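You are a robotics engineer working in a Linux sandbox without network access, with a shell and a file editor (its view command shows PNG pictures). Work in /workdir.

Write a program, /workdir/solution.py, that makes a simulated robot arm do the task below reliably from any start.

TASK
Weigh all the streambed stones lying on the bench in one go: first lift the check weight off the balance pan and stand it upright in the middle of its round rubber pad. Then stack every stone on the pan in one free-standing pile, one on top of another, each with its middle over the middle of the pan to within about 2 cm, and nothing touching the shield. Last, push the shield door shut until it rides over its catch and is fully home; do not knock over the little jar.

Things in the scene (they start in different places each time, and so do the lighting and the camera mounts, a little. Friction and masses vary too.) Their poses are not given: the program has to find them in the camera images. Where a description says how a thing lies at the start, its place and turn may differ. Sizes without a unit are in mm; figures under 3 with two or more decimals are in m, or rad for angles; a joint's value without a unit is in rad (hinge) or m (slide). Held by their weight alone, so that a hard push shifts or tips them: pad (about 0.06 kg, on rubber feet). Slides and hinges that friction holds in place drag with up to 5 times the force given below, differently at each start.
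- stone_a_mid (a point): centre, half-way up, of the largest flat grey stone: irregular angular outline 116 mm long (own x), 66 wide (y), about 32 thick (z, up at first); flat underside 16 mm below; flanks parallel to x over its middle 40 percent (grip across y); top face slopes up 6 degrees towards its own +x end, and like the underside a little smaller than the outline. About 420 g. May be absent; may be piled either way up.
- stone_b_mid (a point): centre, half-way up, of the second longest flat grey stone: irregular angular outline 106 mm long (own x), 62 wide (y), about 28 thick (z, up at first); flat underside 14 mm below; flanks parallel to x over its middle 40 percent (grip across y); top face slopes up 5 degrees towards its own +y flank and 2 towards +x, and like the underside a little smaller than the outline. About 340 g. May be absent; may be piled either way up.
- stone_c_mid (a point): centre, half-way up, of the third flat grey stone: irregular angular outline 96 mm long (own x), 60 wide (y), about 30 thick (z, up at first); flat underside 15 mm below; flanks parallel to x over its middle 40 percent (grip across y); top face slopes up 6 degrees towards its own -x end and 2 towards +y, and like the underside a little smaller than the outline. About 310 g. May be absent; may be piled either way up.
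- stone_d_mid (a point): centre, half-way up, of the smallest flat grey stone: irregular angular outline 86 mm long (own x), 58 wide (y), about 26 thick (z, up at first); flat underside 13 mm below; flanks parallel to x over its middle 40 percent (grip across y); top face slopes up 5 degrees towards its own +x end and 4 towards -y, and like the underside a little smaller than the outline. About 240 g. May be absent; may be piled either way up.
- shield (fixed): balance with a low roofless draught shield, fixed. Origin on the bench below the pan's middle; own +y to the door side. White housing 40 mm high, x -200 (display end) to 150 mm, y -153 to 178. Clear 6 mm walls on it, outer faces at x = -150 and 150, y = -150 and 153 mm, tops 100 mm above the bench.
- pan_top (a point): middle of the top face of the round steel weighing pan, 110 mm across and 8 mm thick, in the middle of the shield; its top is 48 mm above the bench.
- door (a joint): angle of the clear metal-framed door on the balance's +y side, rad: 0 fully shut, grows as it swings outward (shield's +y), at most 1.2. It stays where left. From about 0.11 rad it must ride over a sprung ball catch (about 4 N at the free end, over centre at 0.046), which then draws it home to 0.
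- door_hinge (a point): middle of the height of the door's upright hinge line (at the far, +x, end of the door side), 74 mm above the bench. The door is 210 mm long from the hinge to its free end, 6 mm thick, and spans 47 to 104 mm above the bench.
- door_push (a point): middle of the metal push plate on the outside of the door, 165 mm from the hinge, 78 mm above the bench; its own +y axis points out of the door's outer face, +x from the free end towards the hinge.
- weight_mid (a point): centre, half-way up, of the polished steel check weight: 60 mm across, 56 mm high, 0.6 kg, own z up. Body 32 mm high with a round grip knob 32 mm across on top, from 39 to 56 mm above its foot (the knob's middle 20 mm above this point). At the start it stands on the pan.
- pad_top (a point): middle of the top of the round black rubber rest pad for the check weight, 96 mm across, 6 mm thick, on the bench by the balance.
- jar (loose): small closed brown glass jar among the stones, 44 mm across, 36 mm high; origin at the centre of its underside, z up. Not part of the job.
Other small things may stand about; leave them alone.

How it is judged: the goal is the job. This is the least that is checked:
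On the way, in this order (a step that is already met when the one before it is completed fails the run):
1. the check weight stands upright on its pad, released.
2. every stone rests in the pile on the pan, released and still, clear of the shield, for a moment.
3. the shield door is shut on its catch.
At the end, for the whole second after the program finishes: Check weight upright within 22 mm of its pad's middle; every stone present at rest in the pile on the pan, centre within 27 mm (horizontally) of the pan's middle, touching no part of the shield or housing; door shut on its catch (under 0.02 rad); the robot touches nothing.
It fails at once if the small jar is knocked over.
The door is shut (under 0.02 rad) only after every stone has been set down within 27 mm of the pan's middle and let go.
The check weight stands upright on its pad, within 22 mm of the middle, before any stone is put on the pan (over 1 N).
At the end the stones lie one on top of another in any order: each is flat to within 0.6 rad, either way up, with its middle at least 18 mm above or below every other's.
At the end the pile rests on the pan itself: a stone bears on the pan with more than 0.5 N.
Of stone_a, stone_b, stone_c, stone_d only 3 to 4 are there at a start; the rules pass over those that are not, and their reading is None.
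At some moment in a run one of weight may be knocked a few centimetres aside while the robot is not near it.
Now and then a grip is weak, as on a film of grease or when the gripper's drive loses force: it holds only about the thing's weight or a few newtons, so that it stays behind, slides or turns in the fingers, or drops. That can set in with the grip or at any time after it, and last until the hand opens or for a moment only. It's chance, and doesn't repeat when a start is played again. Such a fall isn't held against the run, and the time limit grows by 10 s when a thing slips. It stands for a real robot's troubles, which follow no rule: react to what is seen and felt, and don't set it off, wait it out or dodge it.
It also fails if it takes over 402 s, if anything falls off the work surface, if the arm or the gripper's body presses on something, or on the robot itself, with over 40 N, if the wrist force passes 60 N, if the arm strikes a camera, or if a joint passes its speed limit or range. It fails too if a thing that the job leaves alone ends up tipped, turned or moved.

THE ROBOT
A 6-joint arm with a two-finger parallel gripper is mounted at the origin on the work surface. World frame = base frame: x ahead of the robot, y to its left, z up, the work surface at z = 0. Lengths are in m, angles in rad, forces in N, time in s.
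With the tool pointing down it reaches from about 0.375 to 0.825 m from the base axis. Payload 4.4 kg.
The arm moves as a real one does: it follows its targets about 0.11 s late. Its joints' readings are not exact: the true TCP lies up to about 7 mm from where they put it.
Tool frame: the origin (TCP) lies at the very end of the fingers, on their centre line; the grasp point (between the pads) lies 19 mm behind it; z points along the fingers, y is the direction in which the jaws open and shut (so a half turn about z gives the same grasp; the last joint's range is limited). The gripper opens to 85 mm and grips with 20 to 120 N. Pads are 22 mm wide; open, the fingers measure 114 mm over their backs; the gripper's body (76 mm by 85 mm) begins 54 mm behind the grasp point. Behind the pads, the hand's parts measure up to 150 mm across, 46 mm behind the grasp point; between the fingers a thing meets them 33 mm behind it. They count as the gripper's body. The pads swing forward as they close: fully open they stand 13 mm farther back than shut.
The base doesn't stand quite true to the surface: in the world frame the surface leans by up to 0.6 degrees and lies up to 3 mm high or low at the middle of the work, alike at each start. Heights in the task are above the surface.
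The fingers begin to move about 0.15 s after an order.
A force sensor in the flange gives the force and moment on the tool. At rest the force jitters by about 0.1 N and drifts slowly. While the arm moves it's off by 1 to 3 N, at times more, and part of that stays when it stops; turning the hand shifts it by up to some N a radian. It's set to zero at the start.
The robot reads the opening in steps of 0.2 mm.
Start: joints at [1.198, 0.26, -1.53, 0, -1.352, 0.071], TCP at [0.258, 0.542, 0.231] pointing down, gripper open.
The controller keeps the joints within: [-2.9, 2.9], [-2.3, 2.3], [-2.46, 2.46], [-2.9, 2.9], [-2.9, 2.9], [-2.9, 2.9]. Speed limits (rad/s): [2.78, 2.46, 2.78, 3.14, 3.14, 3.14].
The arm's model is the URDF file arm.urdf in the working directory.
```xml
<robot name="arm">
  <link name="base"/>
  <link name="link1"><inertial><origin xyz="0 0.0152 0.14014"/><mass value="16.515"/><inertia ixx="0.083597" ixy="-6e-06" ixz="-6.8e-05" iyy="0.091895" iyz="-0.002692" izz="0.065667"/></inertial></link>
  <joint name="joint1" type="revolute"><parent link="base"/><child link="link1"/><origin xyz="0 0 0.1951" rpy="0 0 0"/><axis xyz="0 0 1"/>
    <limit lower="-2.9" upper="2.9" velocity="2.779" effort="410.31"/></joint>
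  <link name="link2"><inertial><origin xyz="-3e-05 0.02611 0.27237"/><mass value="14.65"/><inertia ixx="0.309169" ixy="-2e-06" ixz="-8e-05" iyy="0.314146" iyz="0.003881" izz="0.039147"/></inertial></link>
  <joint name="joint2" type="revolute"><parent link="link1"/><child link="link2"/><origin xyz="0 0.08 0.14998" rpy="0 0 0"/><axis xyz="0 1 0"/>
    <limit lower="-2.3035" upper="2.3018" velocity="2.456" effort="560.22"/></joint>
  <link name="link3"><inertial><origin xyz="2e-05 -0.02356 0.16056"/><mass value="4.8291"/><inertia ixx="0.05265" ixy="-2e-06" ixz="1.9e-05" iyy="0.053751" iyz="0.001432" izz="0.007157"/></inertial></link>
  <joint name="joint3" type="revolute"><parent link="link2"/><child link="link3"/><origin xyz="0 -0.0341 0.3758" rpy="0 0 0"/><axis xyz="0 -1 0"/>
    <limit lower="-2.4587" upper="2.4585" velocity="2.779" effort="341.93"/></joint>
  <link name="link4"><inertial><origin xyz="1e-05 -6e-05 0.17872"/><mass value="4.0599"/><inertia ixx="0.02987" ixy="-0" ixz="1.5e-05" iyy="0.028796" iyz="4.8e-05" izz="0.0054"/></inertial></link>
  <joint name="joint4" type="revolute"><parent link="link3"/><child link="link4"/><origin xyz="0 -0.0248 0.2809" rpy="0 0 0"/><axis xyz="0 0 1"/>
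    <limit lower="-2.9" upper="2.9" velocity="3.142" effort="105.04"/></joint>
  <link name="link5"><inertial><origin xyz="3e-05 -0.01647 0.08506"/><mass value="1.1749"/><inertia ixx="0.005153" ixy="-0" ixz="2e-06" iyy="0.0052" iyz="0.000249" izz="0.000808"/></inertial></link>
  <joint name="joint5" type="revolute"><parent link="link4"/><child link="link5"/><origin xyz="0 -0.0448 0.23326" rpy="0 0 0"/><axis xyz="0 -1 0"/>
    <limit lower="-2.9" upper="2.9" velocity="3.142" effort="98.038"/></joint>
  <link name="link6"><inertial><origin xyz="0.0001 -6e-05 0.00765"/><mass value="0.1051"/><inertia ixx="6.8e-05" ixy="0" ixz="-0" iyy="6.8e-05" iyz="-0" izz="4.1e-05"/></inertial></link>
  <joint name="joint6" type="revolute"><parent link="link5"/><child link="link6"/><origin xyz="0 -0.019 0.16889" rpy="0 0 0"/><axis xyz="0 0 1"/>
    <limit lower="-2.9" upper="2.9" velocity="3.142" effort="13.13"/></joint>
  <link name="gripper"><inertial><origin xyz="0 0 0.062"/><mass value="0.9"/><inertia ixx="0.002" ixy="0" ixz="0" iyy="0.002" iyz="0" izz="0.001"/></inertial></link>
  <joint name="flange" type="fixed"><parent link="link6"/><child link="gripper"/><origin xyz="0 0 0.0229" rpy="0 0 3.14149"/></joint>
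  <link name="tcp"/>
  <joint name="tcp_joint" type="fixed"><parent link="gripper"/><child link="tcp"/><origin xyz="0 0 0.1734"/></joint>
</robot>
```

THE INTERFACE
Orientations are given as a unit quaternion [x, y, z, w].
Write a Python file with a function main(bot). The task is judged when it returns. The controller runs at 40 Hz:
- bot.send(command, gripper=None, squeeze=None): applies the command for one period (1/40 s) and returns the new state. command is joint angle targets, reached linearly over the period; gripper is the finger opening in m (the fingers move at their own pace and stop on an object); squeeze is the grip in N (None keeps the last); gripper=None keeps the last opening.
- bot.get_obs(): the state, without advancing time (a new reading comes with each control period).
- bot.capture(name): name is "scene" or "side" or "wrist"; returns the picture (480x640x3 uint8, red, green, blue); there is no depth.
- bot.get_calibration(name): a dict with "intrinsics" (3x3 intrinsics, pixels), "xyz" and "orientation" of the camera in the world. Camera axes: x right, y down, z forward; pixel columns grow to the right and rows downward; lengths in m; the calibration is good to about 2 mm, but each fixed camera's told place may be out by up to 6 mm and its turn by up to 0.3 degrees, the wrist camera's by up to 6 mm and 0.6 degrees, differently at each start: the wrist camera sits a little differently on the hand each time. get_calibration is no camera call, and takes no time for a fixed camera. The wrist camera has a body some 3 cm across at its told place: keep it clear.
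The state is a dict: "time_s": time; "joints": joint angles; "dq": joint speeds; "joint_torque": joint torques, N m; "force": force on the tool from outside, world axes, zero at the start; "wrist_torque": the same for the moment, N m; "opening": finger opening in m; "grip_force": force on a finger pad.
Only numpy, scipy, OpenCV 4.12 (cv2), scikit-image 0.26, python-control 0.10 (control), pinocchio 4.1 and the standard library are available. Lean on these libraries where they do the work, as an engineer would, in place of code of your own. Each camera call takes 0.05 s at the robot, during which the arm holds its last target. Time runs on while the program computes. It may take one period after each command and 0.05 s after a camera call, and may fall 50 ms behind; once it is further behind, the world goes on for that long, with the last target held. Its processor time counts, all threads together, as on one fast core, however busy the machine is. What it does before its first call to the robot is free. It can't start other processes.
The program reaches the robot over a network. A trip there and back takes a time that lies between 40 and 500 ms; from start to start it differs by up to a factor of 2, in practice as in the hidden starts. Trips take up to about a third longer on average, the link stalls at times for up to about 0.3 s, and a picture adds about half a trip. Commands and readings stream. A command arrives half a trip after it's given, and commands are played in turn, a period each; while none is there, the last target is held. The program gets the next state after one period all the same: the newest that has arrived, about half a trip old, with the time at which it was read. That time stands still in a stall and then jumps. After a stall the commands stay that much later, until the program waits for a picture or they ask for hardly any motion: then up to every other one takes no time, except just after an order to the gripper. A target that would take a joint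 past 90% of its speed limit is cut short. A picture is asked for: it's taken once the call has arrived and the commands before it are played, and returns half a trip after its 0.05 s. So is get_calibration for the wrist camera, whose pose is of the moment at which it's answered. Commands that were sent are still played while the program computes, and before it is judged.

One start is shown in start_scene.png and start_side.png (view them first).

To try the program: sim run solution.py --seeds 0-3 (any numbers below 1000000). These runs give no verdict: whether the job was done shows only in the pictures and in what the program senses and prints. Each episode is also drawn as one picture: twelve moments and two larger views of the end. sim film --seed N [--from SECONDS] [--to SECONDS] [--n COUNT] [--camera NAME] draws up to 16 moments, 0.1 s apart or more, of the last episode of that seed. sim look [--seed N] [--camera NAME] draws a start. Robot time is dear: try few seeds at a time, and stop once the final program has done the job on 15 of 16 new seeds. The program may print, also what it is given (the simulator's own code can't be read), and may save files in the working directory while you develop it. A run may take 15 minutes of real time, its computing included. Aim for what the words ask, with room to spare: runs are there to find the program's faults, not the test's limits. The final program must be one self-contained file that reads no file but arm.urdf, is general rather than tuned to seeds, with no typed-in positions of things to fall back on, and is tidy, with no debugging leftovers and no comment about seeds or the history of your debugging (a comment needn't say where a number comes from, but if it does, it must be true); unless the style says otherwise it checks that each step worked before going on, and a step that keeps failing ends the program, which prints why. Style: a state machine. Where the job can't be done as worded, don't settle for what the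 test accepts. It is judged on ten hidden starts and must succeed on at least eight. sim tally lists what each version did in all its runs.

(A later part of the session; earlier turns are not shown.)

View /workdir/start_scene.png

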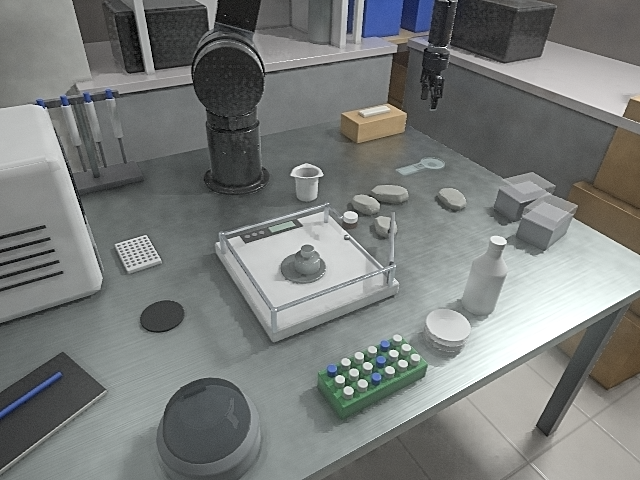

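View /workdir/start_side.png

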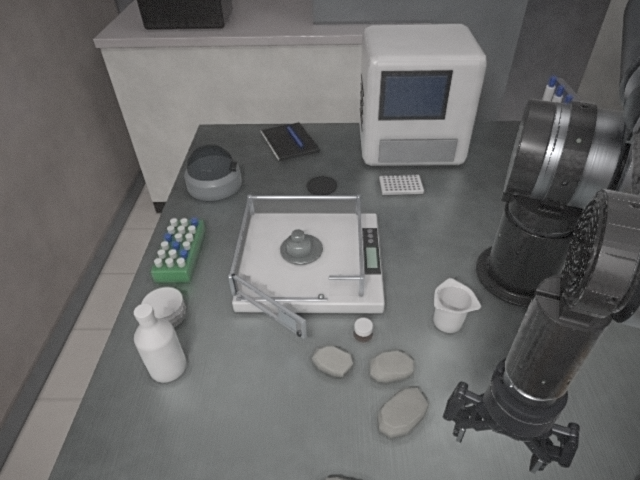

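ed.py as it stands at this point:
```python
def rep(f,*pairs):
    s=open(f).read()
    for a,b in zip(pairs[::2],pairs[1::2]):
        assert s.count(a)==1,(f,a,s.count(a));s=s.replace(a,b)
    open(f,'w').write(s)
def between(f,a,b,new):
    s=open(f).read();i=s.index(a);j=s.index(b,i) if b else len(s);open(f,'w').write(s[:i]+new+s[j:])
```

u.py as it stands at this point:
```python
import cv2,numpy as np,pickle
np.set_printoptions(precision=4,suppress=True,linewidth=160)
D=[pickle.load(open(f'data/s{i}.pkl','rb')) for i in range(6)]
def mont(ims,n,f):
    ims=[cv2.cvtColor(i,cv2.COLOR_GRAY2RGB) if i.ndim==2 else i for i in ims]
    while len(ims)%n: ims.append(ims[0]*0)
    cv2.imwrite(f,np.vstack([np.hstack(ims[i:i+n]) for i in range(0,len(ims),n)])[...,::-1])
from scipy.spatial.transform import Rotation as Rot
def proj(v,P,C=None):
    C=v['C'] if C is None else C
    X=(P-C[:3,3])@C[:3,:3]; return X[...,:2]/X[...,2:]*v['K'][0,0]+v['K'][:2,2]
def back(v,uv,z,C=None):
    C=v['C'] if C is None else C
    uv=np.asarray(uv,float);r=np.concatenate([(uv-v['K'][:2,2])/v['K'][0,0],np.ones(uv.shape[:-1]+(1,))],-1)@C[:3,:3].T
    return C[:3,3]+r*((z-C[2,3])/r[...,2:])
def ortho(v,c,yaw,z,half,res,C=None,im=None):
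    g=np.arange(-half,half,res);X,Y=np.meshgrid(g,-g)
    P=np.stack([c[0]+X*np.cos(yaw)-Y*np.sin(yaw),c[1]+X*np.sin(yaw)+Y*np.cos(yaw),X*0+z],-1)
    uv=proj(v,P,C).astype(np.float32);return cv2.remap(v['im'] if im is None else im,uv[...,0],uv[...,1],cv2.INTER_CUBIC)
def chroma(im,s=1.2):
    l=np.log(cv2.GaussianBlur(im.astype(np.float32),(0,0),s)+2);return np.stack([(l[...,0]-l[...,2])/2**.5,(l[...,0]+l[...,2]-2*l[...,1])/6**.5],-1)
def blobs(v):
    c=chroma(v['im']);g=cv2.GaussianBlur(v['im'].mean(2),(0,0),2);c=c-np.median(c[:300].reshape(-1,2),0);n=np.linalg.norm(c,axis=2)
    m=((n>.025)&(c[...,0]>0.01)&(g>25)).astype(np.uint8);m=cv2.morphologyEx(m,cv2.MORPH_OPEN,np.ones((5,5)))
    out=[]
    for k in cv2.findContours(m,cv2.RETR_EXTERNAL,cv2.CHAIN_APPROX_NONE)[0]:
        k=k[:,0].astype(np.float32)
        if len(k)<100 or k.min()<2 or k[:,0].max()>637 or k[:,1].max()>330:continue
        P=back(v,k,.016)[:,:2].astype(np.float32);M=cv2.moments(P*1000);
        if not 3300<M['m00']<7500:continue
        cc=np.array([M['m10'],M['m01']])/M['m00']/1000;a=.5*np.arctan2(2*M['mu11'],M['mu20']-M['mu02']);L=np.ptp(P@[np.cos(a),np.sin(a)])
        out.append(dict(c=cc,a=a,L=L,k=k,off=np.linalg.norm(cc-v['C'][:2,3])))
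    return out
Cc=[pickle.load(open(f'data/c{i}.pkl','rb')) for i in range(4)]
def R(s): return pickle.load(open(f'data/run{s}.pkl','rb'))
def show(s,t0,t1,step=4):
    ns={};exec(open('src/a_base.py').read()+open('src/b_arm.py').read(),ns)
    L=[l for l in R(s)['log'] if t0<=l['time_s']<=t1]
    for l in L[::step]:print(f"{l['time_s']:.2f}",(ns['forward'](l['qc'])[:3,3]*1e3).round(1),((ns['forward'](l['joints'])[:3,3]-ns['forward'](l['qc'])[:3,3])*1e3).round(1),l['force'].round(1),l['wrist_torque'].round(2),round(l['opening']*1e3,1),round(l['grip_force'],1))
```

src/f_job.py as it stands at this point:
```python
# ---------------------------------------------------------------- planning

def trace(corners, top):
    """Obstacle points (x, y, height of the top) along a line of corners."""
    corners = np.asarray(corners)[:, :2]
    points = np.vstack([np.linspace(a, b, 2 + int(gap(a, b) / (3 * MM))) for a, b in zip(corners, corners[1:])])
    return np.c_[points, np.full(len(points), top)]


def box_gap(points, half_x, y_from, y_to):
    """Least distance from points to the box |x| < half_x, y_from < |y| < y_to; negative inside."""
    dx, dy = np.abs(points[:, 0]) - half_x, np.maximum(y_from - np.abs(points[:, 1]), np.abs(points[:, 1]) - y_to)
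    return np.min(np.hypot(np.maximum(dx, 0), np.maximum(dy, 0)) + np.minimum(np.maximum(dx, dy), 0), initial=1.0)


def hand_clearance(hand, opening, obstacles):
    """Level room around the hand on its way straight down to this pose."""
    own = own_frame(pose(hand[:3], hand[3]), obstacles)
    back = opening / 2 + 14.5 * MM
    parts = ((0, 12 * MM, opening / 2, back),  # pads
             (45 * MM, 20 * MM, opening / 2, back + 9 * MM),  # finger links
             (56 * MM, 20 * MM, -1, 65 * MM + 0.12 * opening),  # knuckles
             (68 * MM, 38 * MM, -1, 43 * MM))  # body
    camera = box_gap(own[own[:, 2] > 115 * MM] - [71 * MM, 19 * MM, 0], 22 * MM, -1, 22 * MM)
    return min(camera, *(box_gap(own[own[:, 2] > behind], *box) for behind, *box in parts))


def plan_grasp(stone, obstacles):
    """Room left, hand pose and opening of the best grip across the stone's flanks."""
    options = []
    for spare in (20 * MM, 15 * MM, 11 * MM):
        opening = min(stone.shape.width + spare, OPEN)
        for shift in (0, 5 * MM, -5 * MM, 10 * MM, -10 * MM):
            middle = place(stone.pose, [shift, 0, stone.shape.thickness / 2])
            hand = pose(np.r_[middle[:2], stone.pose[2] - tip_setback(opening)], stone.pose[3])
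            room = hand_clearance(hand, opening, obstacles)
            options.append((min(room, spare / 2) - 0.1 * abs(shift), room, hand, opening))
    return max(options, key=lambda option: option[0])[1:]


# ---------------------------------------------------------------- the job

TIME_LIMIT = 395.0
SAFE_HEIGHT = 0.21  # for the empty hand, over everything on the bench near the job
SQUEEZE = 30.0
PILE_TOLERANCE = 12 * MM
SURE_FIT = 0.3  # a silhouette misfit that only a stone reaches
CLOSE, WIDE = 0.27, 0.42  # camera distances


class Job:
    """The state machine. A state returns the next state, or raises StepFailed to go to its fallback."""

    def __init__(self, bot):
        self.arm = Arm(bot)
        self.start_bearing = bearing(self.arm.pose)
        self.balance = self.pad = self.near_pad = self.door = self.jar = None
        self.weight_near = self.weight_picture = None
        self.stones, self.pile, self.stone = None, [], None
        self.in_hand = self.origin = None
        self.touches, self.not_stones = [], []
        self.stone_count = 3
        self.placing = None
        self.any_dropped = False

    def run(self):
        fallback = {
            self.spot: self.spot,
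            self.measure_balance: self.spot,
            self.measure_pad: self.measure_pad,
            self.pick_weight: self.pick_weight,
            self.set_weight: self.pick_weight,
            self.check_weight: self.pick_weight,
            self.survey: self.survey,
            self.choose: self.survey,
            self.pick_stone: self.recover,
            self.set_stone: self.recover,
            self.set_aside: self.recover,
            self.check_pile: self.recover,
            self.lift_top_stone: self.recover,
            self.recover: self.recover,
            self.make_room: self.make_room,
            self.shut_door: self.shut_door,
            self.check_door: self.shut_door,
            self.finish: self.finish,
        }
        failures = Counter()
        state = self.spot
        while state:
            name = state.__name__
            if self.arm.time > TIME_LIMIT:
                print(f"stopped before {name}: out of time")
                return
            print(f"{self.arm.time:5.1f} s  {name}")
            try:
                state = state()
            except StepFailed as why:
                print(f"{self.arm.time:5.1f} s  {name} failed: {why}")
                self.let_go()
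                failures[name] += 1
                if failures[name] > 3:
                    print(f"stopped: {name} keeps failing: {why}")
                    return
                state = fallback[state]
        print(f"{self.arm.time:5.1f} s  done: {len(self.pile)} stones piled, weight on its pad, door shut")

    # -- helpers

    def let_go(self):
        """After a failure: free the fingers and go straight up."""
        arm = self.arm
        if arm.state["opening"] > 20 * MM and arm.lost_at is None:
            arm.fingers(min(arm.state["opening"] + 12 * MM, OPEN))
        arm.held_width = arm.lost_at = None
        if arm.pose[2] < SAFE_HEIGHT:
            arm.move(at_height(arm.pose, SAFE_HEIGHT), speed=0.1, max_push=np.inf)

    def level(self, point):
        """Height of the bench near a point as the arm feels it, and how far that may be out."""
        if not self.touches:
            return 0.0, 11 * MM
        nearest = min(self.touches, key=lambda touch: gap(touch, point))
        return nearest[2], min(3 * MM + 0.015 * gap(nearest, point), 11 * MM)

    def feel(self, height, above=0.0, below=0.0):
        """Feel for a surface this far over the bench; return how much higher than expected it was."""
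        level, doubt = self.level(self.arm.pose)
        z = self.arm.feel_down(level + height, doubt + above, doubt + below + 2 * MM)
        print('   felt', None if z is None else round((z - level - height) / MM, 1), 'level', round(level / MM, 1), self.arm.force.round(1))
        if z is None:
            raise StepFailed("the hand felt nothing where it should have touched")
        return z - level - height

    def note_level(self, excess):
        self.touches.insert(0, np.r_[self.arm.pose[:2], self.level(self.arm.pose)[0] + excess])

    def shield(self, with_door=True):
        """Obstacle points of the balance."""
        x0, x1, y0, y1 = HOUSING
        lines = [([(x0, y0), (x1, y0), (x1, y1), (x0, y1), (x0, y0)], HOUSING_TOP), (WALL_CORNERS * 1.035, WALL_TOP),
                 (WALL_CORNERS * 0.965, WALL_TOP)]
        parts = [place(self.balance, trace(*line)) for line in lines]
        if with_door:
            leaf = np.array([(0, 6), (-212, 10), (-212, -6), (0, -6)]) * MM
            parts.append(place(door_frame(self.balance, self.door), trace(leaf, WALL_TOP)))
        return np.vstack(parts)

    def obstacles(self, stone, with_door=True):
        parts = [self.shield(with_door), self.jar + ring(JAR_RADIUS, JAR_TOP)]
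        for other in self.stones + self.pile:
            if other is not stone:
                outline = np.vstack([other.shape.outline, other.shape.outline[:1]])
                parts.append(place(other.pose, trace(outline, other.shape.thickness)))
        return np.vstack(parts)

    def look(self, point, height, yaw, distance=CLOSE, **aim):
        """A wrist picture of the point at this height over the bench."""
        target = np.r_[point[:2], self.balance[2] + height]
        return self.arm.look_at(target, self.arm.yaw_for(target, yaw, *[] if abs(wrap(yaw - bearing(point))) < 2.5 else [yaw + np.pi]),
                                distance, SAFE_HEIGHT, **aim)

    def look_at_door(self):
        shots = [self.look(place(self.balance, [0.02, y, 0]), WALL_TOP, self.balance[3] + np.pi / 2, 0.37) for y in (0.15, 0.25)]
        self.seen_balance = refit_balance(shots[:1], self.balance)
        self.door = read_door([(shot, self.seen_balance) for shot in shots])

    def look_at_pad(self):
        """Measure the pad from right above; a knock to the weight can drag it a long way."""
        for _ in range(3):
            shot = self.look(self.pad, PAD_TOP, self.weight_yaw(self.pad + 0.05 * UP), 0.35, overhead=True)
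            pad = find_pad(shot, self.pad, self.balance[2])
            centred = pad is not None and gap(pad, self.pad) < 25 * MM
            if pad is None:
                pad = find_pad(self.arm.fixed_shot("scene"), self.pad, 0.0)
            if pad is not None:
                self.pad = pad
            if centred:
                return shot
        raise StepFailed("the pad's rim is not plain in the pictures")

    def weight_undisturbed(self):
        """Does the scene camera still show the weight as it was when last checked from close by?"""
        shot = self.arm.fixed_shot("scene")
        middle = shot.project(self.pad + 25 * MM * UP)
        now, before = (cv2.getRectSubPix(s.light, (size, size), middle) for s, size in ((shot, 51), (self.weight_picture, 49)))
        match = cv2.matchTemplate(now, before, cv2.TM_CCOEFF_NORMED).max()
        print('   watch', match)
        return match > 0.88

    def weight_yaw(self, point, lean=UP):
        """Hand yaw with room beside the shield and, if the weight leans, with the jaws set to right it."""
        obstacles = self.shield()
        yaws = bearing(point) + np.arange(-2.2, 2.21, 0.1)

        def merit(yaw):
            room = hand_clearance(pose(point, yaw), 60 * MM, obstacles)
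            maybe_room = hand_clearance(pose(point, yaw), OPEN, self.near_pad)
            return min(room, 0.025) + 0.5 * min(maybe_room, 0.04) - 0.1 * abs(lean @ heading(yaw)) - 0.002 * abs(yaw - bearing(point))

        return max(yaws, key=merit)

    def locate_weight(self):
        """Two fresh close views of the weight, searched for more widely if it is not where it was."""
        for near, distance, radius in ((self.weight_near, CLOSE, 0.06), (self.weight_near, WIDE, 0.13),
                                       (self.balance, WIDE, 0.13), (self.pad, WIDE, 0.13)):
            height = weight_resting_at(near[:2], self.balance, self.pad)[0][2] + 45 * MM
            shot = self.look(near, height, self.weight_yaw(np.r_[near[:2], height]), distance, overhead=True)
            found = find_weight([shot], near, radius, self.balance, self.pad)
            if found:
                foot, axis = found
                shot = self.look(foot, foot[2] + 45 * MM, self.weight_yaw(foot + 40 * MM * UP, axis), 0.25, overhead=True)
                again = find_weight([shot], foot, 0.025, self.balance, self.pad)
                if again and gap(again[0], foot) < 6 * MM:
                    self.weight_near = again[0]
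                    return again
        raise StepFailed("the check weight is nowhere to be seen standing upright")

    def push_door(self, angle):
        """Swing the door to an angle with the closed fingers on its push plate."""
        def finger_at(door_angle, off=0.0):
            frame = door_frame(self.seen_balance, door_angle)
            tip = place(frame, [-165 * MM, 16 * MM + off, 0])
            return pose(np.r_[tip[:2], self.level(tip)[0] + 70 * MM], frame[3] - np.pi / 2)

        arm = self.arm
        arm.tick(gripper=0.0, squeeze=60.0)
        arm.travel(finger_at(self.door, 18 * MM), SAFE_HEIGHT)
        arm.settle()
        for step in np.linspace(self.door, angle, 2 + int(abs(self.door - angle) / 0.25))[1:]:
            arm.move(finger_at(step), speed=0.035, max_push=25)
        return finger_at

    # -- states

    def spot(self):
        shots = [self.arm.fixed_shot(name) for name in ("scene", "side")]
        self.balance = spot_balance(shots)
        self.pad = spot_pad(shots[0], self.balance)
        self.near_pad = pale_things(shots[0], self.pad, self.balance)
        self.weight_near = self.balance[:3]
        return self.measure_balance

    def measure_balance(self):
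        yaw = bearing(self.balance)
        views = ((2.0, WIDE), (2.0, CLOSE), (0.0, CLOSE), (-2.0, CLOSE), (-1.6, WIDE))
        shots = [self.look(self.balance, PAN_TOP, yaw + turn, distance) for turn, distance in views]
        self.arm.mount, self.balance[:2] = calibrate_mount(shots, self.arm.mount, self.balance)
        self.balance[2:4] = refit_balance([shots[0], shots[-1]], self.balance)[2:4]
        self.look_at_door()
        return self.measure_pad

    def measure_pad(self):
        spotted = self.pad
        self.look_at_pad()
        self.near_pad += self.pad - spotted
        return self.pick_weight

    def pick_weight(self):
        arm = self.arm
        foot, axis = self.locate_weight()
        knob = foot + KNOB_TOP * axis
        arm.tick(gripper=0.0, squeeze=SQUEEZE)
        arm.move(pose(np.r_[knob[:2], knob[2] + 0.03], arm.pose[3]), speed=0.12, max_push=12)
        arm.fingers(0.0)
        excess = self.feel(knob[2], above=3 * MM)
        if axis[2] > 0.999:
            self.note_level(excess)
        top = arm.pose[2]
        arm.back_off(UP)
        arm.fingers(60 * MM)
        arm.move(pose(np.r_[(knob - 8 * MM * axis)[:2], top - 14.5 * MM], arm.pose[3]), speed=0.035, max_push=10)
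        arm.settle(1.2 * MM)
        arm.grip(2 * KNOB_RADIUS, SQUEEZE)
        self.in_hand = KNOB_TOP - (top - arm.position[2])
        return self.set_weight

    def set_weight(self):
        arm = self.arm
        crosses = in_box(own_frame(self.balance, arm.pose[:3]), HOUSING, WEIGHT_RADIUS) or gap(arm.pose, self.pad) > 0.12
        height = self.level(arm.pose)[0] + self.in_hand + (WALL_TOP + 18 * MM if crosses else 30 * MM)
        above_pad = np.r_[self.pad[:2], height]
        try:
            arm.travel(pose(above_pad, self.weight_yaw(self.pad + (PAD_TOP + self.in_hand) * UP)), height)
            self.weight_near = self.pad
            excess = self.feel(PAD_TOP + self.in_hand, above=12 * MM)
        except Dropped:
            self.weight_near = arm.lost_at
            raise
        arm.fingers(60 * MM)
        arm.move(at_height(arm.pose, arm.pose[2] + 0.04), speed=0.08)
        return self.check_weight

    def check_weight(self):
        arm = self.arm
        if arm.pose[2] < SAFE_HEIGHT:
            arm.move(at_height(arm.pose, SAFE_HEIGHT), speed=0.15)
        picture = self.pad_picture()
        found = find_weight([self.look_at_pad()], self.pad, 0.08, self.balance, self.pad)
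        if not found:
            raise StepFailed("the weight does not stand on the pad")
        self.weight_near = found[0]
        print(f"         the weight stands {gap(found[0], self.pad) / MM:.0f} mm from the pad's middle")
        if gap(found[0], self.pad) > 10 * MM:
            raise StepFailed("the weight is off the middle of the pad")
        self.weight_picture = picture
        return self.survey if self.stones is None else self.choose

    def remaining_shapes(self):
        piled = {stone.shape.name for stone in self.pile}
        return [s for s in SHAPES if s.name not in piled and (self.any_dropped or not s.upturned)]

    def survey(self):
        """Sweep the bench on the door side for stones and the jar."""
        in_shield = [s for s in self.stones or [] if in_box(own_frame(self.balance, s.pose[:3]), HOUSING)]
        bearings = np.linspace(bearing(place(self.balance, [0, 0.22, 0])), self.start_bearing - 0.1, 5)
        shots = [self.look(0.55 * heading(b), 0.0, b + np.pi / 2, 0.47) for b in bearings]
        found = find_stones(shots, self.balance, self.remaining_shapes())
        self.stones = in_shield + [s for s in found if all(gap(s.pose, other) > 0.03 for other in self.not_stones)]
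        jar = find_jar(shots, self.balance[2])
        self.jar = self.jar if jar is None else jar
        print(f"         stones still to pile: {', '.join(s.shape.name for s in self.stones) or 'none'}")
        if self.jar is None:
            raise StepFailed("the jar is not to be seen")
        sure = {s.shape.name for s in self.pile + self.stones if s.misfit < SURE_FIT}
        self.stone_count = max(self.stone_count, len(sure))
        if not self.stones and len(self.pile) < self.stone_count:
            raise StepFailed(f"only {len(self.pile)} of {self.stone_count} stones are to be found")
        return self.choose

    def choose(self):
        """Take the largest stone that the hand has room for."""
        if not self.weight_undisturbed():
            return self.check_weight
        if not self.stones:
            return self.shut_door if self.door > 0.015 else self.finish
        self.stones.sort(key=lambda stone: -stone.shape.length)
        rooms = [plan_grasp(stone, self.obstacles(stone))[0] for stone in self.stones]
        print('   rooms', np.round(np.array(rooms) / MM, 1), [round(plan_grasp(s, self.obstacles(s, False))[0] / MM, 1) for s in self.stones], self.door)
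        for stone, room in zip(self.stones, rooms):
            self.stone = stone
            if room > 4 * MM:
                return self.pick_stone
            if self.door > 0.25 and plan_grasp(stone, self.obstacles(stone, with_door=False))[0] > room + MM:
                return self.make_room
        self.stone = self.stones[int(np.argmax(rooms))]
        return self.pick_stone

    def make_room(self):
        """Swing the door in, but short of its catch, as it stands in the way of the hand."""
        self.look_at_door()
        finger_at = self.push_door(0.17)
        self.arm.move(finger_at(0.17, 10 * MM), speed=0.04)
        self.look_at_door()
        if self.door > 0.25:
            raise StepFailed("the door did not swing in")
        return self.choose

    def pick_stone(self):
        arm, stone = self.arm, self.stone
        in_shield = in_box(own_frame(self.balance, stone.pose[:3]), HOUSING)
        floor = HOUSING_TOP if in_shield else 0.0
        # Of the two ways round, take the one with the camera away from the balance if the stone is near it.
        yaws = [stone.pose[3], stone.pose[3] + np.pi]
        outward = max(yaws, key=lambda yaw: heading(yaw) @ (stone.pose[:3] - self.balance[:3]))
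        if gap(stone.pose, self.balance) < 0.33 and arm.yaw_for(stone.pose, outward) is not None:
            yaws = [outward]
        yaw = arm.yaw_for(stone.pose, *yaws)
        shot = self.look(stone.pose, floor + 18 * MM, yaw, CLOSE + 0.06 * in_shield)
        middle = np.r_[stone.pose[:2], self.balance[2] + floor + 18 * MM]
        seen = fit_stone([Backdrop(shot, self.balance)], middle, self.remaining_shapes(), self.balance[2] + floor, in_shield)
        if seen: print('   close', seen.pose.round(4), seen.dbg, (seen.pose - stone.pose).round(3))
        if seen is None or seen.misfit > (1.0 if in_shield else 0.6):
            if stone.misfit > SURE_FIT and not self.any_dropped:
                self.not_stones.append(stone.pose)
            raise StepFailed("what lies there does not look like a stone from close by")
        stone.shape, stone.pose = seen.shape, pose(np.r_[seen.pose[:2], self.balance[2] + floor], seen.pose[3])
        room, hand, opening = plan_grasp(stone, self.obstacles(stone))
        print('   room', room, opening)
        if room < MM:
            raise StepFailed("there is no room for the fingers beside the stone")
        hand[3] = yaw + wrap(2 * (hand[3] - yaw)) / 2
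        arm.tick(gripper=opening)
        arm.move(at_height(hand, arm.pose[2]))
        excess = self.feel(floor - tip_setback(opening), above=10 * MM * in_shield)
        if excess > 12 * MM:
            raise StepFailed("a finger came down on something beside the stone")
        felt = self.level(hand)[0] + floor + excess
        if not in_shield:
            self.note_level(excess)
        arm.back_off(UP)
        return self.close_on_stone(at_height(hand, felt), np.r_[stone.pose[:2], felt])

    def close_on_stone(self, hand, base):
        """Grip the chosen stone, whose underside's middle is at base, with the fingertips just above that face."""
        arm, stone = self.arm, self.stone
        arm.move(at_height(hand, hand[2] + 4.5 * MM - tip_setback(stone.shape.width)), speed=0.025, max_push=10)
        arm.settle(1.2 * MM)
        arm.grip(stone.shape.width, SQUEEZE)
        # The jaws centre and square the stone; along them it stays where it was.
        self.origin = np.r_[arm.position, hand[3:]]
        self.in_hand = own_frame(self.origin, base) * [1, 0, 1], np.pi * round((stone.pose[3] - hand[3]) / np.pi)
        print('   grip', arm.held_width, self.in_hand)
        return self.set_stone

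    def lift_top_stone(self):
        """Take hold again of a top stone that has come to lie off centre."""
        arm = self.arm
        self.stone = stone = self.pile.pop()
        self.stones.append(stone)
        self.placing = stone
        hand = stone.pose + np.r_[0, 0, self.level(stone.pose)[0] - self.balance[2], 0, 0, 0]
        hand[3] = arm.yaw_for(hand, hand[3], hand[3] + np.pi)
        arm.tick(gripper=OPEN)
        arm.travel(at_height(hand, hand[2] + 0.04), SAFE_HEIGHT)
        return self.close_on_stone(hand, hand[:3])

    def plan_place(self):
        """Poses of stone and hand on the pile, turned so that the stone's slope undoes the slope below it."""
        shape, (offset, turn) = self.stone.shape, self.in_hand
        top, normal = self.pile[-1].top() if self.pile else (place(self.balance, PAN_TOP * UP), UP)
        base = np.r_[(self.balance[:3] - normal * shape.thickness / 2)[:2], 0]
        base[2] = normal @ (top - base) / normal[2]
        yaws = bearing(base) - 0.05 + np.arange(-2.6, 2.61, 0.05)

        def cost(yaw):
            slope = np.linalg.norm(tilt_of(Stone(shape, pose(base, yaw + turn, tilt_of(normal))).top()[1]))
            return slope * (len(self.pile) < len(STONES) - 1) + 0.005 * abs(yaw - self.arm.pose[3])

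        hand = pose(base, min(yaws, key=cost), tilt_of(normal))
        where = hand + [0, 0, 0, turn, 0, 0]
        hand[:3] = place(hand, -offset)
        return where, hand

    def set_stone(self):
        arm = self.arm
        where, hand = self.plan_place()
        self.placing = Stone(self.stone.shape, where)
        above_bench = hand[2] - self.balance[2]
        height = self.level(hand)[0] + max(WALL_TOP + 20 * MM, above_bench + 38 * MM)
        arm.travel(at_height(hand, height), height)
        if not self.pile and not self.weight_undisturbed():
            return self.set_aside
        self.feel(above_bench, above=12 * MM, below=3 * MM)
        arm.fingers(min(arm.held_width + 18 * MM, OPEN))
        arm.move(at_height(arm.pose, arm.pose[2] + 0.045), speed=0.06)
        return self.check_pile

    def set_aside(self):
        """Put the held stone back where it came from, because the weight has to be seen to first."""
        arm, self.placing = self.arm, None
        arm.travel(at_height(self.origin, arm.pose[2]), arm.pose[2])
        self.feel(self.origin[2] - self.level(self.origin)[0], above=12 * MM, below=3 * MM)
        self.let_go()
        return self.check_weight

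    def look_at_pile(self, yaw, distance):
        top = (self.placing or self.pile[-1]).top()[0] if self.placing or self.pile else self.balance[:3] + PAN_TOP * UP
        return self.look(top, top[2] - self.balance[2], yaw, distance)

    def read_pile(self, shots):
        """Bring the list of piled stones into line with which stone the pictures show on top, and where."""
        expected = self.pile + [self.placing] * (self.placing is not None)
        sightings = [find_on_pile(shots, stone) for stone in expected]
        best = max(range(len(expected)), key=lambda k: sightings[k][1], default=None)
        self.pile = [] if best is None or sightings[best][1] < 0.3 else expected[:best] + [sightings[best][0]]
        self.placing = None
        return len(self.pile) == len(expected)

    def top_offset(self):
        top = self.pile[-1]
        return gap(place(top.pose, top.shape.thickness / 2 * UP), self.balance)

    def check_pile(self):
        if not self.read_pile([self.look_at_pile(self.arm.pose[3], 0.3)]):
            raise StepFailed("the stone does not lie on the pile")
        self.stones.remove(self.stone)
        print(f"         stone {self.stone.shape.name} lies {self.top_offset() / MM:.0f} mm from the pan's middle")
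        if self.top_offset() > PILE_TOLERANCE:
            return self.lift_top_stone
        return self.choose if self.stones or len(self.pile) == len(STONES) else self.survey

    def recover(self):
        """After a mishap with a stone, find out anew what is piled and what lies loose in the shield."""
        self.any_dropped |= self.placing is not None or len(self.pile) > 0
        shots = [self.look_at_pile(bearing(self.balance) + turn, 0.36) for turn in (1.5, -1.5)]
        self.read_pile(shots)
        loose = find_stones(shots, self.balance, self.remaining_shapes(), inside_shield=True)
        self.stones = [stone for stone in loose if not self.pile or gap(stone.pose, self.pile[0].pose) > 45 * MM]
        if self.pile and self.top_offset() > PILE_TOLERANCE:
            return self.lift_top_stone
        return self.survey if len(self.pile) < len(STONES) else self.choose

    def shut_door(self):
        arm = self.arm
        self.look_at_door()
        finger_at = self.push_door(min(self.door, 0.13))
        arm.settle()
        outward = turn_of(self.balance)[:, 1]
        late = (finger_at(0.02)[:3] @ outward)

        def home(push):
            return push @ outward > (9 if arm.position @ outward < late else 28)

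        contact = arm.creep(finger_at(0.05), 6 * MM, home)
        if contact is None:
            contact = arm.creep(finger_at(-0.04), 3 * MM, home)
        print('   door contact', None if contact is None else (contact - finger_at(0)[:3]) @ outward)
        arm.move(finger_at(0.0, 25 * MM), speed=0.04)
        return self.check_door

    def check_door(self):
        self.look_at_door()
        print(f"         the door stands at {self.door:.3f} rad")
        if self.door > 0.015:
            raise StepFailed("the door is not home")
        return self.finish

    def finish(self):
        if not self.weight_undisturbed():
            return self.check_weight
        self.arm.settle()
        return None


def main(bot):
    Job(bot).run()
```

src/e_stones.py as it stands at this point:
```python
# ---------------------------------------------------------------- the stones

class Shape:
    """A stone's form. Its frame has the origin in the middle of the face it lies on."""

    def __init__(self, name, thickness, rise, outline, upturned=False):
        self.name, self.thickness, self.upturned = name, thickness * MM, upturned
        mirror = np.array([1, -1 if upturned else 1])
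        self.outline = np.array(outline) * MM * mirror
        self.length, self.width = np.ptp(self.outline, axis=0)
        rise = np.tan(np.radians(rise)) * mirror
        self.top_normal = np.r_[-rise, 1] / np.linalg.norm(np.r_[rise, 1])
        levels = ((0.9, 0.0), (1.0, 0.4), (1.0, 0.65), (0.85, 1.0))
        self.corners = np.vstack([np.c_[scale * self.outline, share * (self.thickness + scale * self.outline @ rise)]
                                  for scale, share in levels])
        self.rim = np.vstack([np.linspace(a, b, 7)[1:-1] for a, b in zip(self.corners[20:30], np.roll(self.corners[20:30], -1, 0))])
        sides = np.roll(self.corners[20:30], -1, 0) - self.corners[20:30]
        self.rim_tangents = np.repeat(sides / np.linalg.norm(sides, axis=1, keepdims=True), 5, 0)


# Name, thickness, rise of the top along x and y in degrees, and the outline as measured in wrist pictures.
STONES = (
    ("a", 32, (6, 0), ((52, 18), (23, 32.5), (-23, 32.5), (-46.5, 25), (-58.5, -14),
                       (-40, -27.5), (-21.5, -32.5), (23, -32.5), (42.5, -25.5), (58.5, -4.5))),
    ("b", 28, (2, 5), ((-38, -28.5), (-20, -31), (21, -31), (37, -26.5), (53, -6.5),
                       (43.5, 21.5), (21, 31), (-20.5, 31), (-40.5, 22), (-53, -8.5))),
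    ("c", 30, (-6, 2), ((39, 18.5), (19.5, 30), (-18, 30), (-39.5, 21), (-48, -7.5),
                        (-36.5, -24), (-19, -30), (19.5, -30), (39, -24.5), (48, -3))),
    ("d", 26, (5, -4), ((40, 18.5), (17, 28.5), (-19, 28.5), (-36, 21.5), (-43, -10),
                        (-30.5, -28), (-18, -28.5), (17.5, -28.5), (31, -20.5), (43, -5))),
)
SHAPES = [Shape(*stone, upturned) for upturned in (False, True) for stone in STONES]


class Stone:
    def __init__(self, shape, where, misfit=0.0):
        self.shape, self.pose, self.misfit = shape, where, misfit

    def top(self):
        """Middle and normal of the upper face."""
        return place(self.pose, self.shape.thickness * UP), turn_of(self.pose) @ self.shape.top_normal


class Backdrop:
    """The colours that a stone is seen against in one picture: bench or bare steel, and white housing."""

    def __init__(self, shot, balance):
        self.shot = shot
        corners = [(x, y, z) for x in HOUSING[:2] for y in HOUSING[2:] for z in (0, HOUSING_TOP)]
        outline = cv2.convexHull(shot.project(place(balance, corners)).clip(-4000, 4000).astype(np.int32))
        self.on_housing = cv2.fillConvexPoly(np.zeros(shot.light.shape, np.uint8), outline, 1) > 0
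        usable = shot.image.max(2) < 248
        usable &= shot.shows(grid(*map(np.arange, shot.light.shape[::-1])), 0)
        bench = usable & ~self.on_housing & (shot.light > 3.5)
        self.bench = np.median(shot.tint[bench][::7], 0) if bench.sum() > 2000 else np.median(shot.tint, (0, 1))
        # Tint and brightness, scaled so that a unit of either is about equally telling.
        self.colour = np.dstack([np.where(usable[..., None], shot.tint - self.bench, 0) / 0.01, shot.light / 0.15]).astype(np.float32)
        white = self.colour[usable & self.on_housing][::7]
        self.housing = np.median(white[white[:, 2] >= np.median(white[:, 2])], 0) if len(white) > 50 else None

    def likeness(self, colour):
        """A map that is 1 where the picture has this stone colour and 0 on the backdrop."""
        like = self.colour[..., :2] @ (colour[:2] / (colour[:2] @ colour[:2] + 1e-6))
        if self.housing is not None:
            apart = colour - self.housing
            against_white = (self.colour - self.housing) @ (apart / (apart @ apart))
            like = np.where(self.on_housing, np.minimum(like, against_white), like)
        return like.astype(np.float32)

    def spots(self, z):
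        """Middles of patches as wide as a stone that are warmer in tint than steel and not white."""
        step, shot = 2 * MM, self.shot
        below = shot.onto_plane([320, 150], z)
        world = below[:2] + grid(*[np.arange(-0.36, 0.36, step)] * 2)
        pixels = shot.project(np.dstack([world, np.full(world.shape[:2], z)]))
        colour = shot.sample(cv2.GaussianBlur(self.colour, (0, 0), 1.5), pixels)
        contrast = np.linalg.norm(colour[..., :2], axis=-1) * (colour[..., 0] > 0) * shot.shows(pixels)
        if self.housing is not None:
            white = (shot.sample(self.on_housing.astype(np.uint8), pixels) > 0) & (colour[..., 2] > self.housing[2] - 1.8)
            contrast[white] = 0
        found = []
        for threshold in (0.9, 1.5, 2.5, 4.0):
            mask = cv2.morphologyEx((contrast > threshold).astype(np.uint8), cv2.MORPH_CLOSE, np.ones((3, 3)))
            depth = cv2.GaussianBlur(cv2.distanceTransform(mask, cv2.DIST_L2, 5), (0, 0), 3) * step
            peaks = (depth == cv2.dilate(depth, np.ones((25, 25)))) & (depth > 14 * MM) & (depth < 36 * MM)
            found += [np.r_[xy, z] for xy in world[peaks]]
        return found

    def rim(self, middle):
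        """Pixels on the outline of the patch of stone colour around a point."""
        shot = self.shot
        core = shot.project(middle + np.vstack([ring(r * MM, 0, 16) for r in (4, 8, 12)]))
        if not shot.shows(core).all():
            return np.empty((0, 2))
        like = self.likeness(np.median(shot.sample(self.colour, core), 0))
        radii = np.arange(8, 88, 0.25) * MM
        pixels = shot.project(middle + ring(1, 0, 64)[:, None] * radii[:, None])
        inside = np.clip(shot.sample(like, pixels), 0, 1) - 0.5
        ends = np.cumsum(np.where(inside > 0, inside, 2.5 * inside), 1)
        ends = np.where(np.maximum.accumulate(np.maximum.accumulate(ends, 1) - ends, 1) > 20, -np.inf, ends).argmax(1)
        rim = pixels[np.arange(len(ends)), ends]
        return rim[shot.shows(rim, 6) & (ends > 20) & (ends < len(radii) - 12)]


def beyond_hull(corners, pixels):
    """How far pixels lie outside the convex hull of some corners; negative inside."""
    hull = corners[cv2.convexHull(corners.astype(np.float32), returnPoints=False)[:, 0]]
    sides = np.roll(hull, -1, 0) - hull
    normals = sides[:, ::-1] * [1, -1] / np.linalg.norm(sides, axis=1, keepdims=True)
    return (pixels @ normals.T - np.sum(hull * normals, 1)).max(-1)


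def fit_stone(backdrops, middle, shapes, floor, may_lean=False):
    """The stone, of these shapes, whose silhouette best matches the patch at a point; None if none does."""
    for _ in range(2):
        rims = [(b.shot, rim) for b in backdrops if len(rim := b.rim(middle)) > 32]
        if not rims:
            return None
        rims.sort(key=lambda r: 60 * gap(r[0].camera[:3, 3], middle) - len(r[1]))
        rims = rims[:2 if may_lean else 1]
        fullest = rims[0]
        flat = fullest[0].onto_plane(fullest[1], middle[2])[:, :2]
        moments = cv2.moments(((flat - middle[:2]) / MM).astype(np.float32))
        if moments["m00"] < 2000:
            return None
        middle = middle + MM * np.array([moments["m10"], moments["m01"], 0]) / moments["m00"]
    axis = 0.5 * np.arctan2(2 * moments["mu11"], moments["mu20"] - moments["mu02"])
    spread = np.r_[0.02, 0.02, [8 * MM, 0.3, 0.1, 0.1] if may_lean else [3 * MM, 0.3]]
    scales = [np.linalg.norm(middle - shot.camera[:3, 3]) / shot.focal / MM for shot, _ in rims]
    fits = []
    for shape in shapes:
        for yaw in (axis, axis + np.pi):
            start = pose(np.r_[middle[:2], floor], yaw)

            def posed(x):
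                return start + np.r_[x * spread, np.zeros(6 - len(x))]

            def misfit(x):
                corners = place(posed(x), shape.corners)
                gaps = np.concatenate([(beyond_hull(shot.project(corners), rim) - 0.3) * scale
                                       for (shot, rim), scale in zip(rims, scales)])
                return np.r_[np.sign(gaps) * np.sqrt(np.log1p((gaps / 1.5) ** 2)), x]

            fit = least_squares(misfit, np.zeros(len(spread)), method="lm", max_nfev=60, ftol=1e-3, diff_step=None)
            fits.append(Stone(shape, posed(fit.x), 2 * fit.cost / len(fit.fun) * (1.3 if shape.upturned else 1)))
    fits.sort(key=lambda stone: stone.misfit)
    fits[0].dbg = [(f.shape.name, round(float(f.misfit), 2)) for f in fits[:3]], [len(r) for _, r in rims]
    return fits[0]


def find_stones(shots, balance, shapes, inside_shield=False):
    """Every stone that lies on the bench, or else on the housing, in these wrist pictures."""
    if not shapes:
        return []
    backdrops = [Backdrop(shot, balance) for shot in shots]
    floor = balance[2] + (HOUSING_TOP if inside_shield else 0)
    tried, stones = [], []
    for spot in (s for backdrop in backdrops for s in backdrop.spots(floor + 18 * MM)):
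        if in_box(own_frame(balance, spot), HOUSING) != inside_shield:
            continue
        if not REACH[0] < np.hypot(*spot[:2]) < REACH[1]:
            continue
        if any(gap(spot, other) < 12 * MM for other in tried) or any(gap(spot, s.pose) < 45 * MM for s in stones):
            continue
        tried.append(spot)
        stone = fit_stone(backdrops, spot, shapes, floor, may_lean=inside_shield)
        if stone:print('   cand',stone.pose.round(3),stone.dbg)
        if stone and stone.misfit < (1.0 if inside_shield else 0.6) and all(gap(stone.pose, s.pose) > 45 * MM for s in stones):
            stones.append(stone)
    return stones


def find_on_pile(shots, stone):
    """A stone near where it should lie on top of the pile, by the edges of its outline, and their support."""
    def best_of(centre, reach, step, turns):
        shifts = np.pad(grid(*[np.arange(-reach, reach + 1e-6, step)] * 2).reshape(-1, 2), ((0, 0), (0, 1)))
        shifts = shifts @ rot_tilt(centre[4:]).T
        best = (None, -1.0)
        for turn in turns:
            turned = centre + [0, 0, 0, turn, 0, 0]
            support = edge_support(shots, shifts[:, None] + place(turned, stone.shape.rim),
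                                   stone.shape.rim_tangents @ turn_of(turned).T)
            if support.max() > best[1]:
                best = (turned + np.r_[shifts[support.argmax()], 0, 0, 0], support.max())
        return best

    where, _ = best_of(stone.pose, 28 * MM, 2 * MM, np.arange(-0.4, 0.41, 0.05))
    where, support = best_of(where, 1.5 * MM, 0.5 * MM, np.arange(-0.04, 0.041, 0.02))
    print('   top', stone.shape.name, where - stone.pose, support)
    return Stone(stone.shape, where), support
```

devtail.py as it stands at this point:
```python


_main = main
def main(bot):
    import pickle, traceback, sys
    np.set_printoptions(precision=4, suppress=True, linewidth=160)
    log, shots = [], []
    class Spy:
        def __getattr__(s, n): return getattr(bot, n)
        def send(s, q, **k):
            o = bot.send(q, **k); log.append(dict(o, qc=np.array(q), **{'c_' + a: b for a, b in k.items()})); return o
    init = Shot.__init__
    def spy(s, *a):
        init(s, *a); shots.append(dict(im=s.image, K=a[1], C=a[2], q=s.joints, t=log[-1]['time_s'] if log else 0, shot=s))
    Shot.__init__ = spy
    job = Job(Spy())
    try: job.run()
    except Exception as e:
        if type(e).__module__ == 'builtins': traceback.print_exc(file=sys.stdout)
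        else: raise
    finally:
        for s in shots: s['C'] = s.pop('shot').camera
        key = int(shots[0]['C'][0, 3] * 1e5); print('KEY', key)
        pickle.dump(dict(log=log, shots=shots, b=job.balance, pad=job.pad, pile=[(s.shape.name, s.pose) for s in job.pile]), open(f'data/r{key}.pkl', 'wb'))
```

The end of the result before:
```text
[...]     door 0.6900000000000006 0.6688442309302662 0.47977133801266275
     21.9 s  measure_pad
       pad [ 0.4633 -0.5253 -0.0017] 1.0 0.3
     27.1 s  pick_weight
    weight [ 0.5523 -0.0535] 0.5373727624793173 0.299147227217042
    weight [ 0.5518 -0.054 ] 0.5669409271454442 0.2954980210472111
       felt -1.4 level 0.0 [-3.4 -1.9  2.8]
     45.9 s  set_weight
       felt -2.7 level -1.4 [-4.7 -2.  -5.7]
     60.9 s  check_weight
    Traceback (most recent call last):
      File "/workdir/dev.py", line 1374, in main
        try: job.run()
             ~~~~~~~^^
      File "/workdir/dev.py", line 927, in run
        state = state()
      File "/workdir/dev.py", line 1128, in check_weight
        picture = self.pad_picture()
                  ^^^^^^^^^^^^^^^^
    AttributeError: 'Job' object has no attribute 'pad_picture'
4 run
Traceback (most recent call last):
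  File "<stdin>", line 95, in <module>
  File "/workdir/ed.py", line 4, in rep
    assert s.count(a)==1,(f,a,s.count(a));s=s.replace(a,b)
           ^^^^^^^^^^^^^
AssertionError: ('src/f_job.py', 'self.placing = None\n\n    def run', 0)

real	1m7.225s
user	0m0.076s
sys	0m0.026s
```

```bash
cd /workdir; cat > e1.py <<'E'
from ed import *
A='src/b_arm.py';J='src/f_job.py';F='src/d_fine.py'
rep(J,'''        arm = self.arm
        if arm.pose[2] < SAFE_HEIGHT:
            arm.move(at_height(arm.pose, SAFE_HEIGHT), speed=0.15)
        picture = self.pad_picture()
''','''        self.look_at_pad()
        picture = self.arm.fixed_shot("scene")
''',
'''        excess = self.feel(floor - tip_setback(opening), above=10 * MM * in_shield)
        if excess > 12 * MM:
            raise StepFailed("a finger came down on something beside the stone")
        felt = self.level(hand)[0] + floor + excess
        if not in_shield:
            self.note_level(excess)
        arm.back_off(UP)
''','''        felt = self.level(hand)[0] + floor
        if in_shield or self.level(hand)[1] > 6 * MM:
            excess = self.feel(floor - tip_setback(opening), above=10 * MM * in_shield)
            arm.back_off(UP)
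            if excess > 12 * MM:
                raise StepFailed("a finger came down on something beside the stone")
            felt += excess
            if not in_shield:
                self.note_level(excess)
        else:
            arm.move(at_height(hand, felt + 36 * MM), speed=0.1, max_push=10)
            arm.settle()
''','''        if axis[2] > 0.999:
            self.note_level(excess)
        top = arm.pose[2]
        arm.back_off(UP)
''','''        top = arm.pose[2]
        arm.back_off(UP)
        if axis[2] > 0.999:
            self.note_level(excess)
''',"            excess = self.feel(PAD_TOP","            self.feel(PAD_TOP",
"        arm.move(finger_at(0.0, 25 * MM), speed=0.04)\n","        arm.back_off(outward)\n",
"            self.survey: self.survey,","            self.survey: self.recover,",
'''                self.let_go()
                failures''','''                self.mishap_at = self.arm.pose[:3] if self.arm.lost_at is None else self.arm.lost_at
                self.let_go()
                failures''',"self.placing = None\n        self.any","self.placing = self.mishap_at = None\n        self.any")
between(J,'    def look_at_pile(','    def shut_door(','''    def top_offset(self):
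        top = self.pile[-1]
        return gap(place(top.pose, top.shape.thickness / 2 * UP), self.balance)

    def check_pile(self):
        top = self.placing.top()[0]
        shot = self.look(top, top[2] - self.balance[2], self.arm.pose[3], 0.3)
        stone = find_on_pile([shot], self.placing, 0.4)
        if stone is None or self.loose_in_shield([shot], SHAPES):
            raise StepFailed("the stone does not lie on the pile")
        self.stones.remove(self.stone)
        self.pile.append(stone)
        self.placing = None
        print(f"         stone {stone.shape.name} lies {self.top_offset() / MM:.0f} mm from the pan's middle")
        if self.top_offset() > PILE_TOLERANCE:
            return self.lift_top_stone
        return self.choose if self.stones or len(self.pile) == len(STONES) else self.survey

    def loose_in_shield(self, shots, shapes, pan_bare=False):
        found = find_stones(shots, self.balance, shapes, inside_shield=True)
        return [stone for stone in found if pan_bare or gap(stone.pose, self.balance) > 50 * MM]

    def count_pile(self, expected):
        """Feel with the closed fingers how many of these stones lie one on another on the pan."""
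        arm = self.arm
        arm.tick(gripper=0.0)
        arm.travel(pose(np.r_[self.balance[:2], SAFE_HEIGHT], bearing(self.balance)), SAFE_HEIGHT)
        for count in range(len(expected), 0, -1):
            z = self.level(arm.pose)[0] + expected[count - 1].top()[0][2] - self.balance[2]
            if arm.feel_down(z, 14 * MM, 9 * MM) is not None:
                arm.back_off(UP)
                return count
        return 0

    def recover(self):
        """After a mishap with a stone, find out anew what is piled and what lies loose in the shield."""
        self.any_dropped |= self.placing is not None
        expected = self.pile + [self.placing] * (self.placing is not None)
        at_pile = gap(self.mishap_at, self.balance) < 0.1 and len(expected) > 0
        if at_pile:
            self.pile = expected[:self.count_pile(expected)]
        self.placing = None
        height = self.pile[-1].top()[0][2] - self.balance[2] if self.pile else PAN_TOP
        shots = [self.look(self.balance, height, bearing(self.balance) + turn, 0.45 - height) for turn in (1.5, -1.5)]
        if at_pile and self.pile:
            top = find_on_pile(shots, self.pile[-1], 0.4) or find_on_pile(shots, self.pile[-1], np.pi)
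            if top is None:
                raise StepFailed("the top of the pile is not to be made out")
            self.pile[-1] = top
        self.stones = self.loose_in_shield(shots, self.remaining_shapes(), pan_bare=not self.pile)
        if self.pile and self.top_offset() > PILE_TOLERANCE:
            return self.lift_top_stone
        return self.choose if self.stones or len(self.pile) == len(STONES) else self.survey

''')
rep(J,"        arm.travel(at_height(hand, hand[2] + 0.04), SAFE_HEIGHT)\n","        arm.travel(at_height(hand, hand[2] + 0.04), SAFE_HEIGHT)\n        arm.settle()\n")
S='src/e_stones.py'
rep(S,'def find_on_pile(shots, stone):','def find_on_pile(shots, stone, turn_range):','by the edges of its outline, and their support."""','by the edges of its outline; None if not there."""',
"np.arange(-0.4, 0.41, 0.05)","np.arange(-turn_range, turn_range + 0.01, 0.05)","return Stone(stone.shape, where), support","return Stone(stone.shape, where) if support > 0.4 else None")
rep('devtail.py',"        for s in shots: s['C'] = s.pop('shot').camera\n","        for s in shots: s['C'] = s.pop('shot').camera; s['im'] = cv2.imencode('.png', s['im'], [cv2.IMWRITE_PNG_COMPRESSION, 3])[1]\n")
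rep('u.py',"def R(s): return pickle.load(open(f'data/run{s}.pkl','rb'))","""def R(s):
    r=pickle.load(open(f'data/run{s}.pkl','rb'))
    for v in r['shots']:
        if v['im'].ndim<3:v['im']=cv2.imdecode(v['im'],1)
    return r""")
E
python e1.py; grep -A3 "seed 8" all.txt | head -3; grep -A8 "^seed 8" last.txt; python -c "
from u import *
S=R(8)['shots'];T=R(12)['shots'];mont([S[0]['im'],S[1]['im']]+[v['im'] for v in T[2:6]],3,'m.png')"
```

View /workdir/m.png

```text
seed 8: ran (9.05 s, 4.31 s of it while the program computed)
  peaks (forces smoothed over 0.04 s; joint_speed as a share of its limit): {'wrist_N': 0.03, 'joint_speed': 0.0}
  printed:
seed 8: ran (9.05 s, 4.31 s of it while the program computed)
  peaks (forces smoothed over 0.04 s; joint_speed as a share of its limit): {'wrist_N': 0.03, 'joint_speed': 0.0}
  printed:
      0.0 s  spot
    balance (np.float32(2.8855152), array([1.045 , 0.105 , 0.    , 0.7692, 0.    , 0.    ]))
    pad 0.8672858 0.09217436
      0.0 s  measure_balance
      1.9 s  measure_balance failed: the hand cannot reach [0.8   0.243 0.292 1.774 0.    0.   ]
      1.9 s  spot
--
seed 8 drawn, picture: /workdir/pics/film_25_8.png
seed 12 drawn, picture: /workdir/pics/film_25_12.png
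seed 27 drawn, picture: /workdir/pics/film_25_27.png
4 run
```

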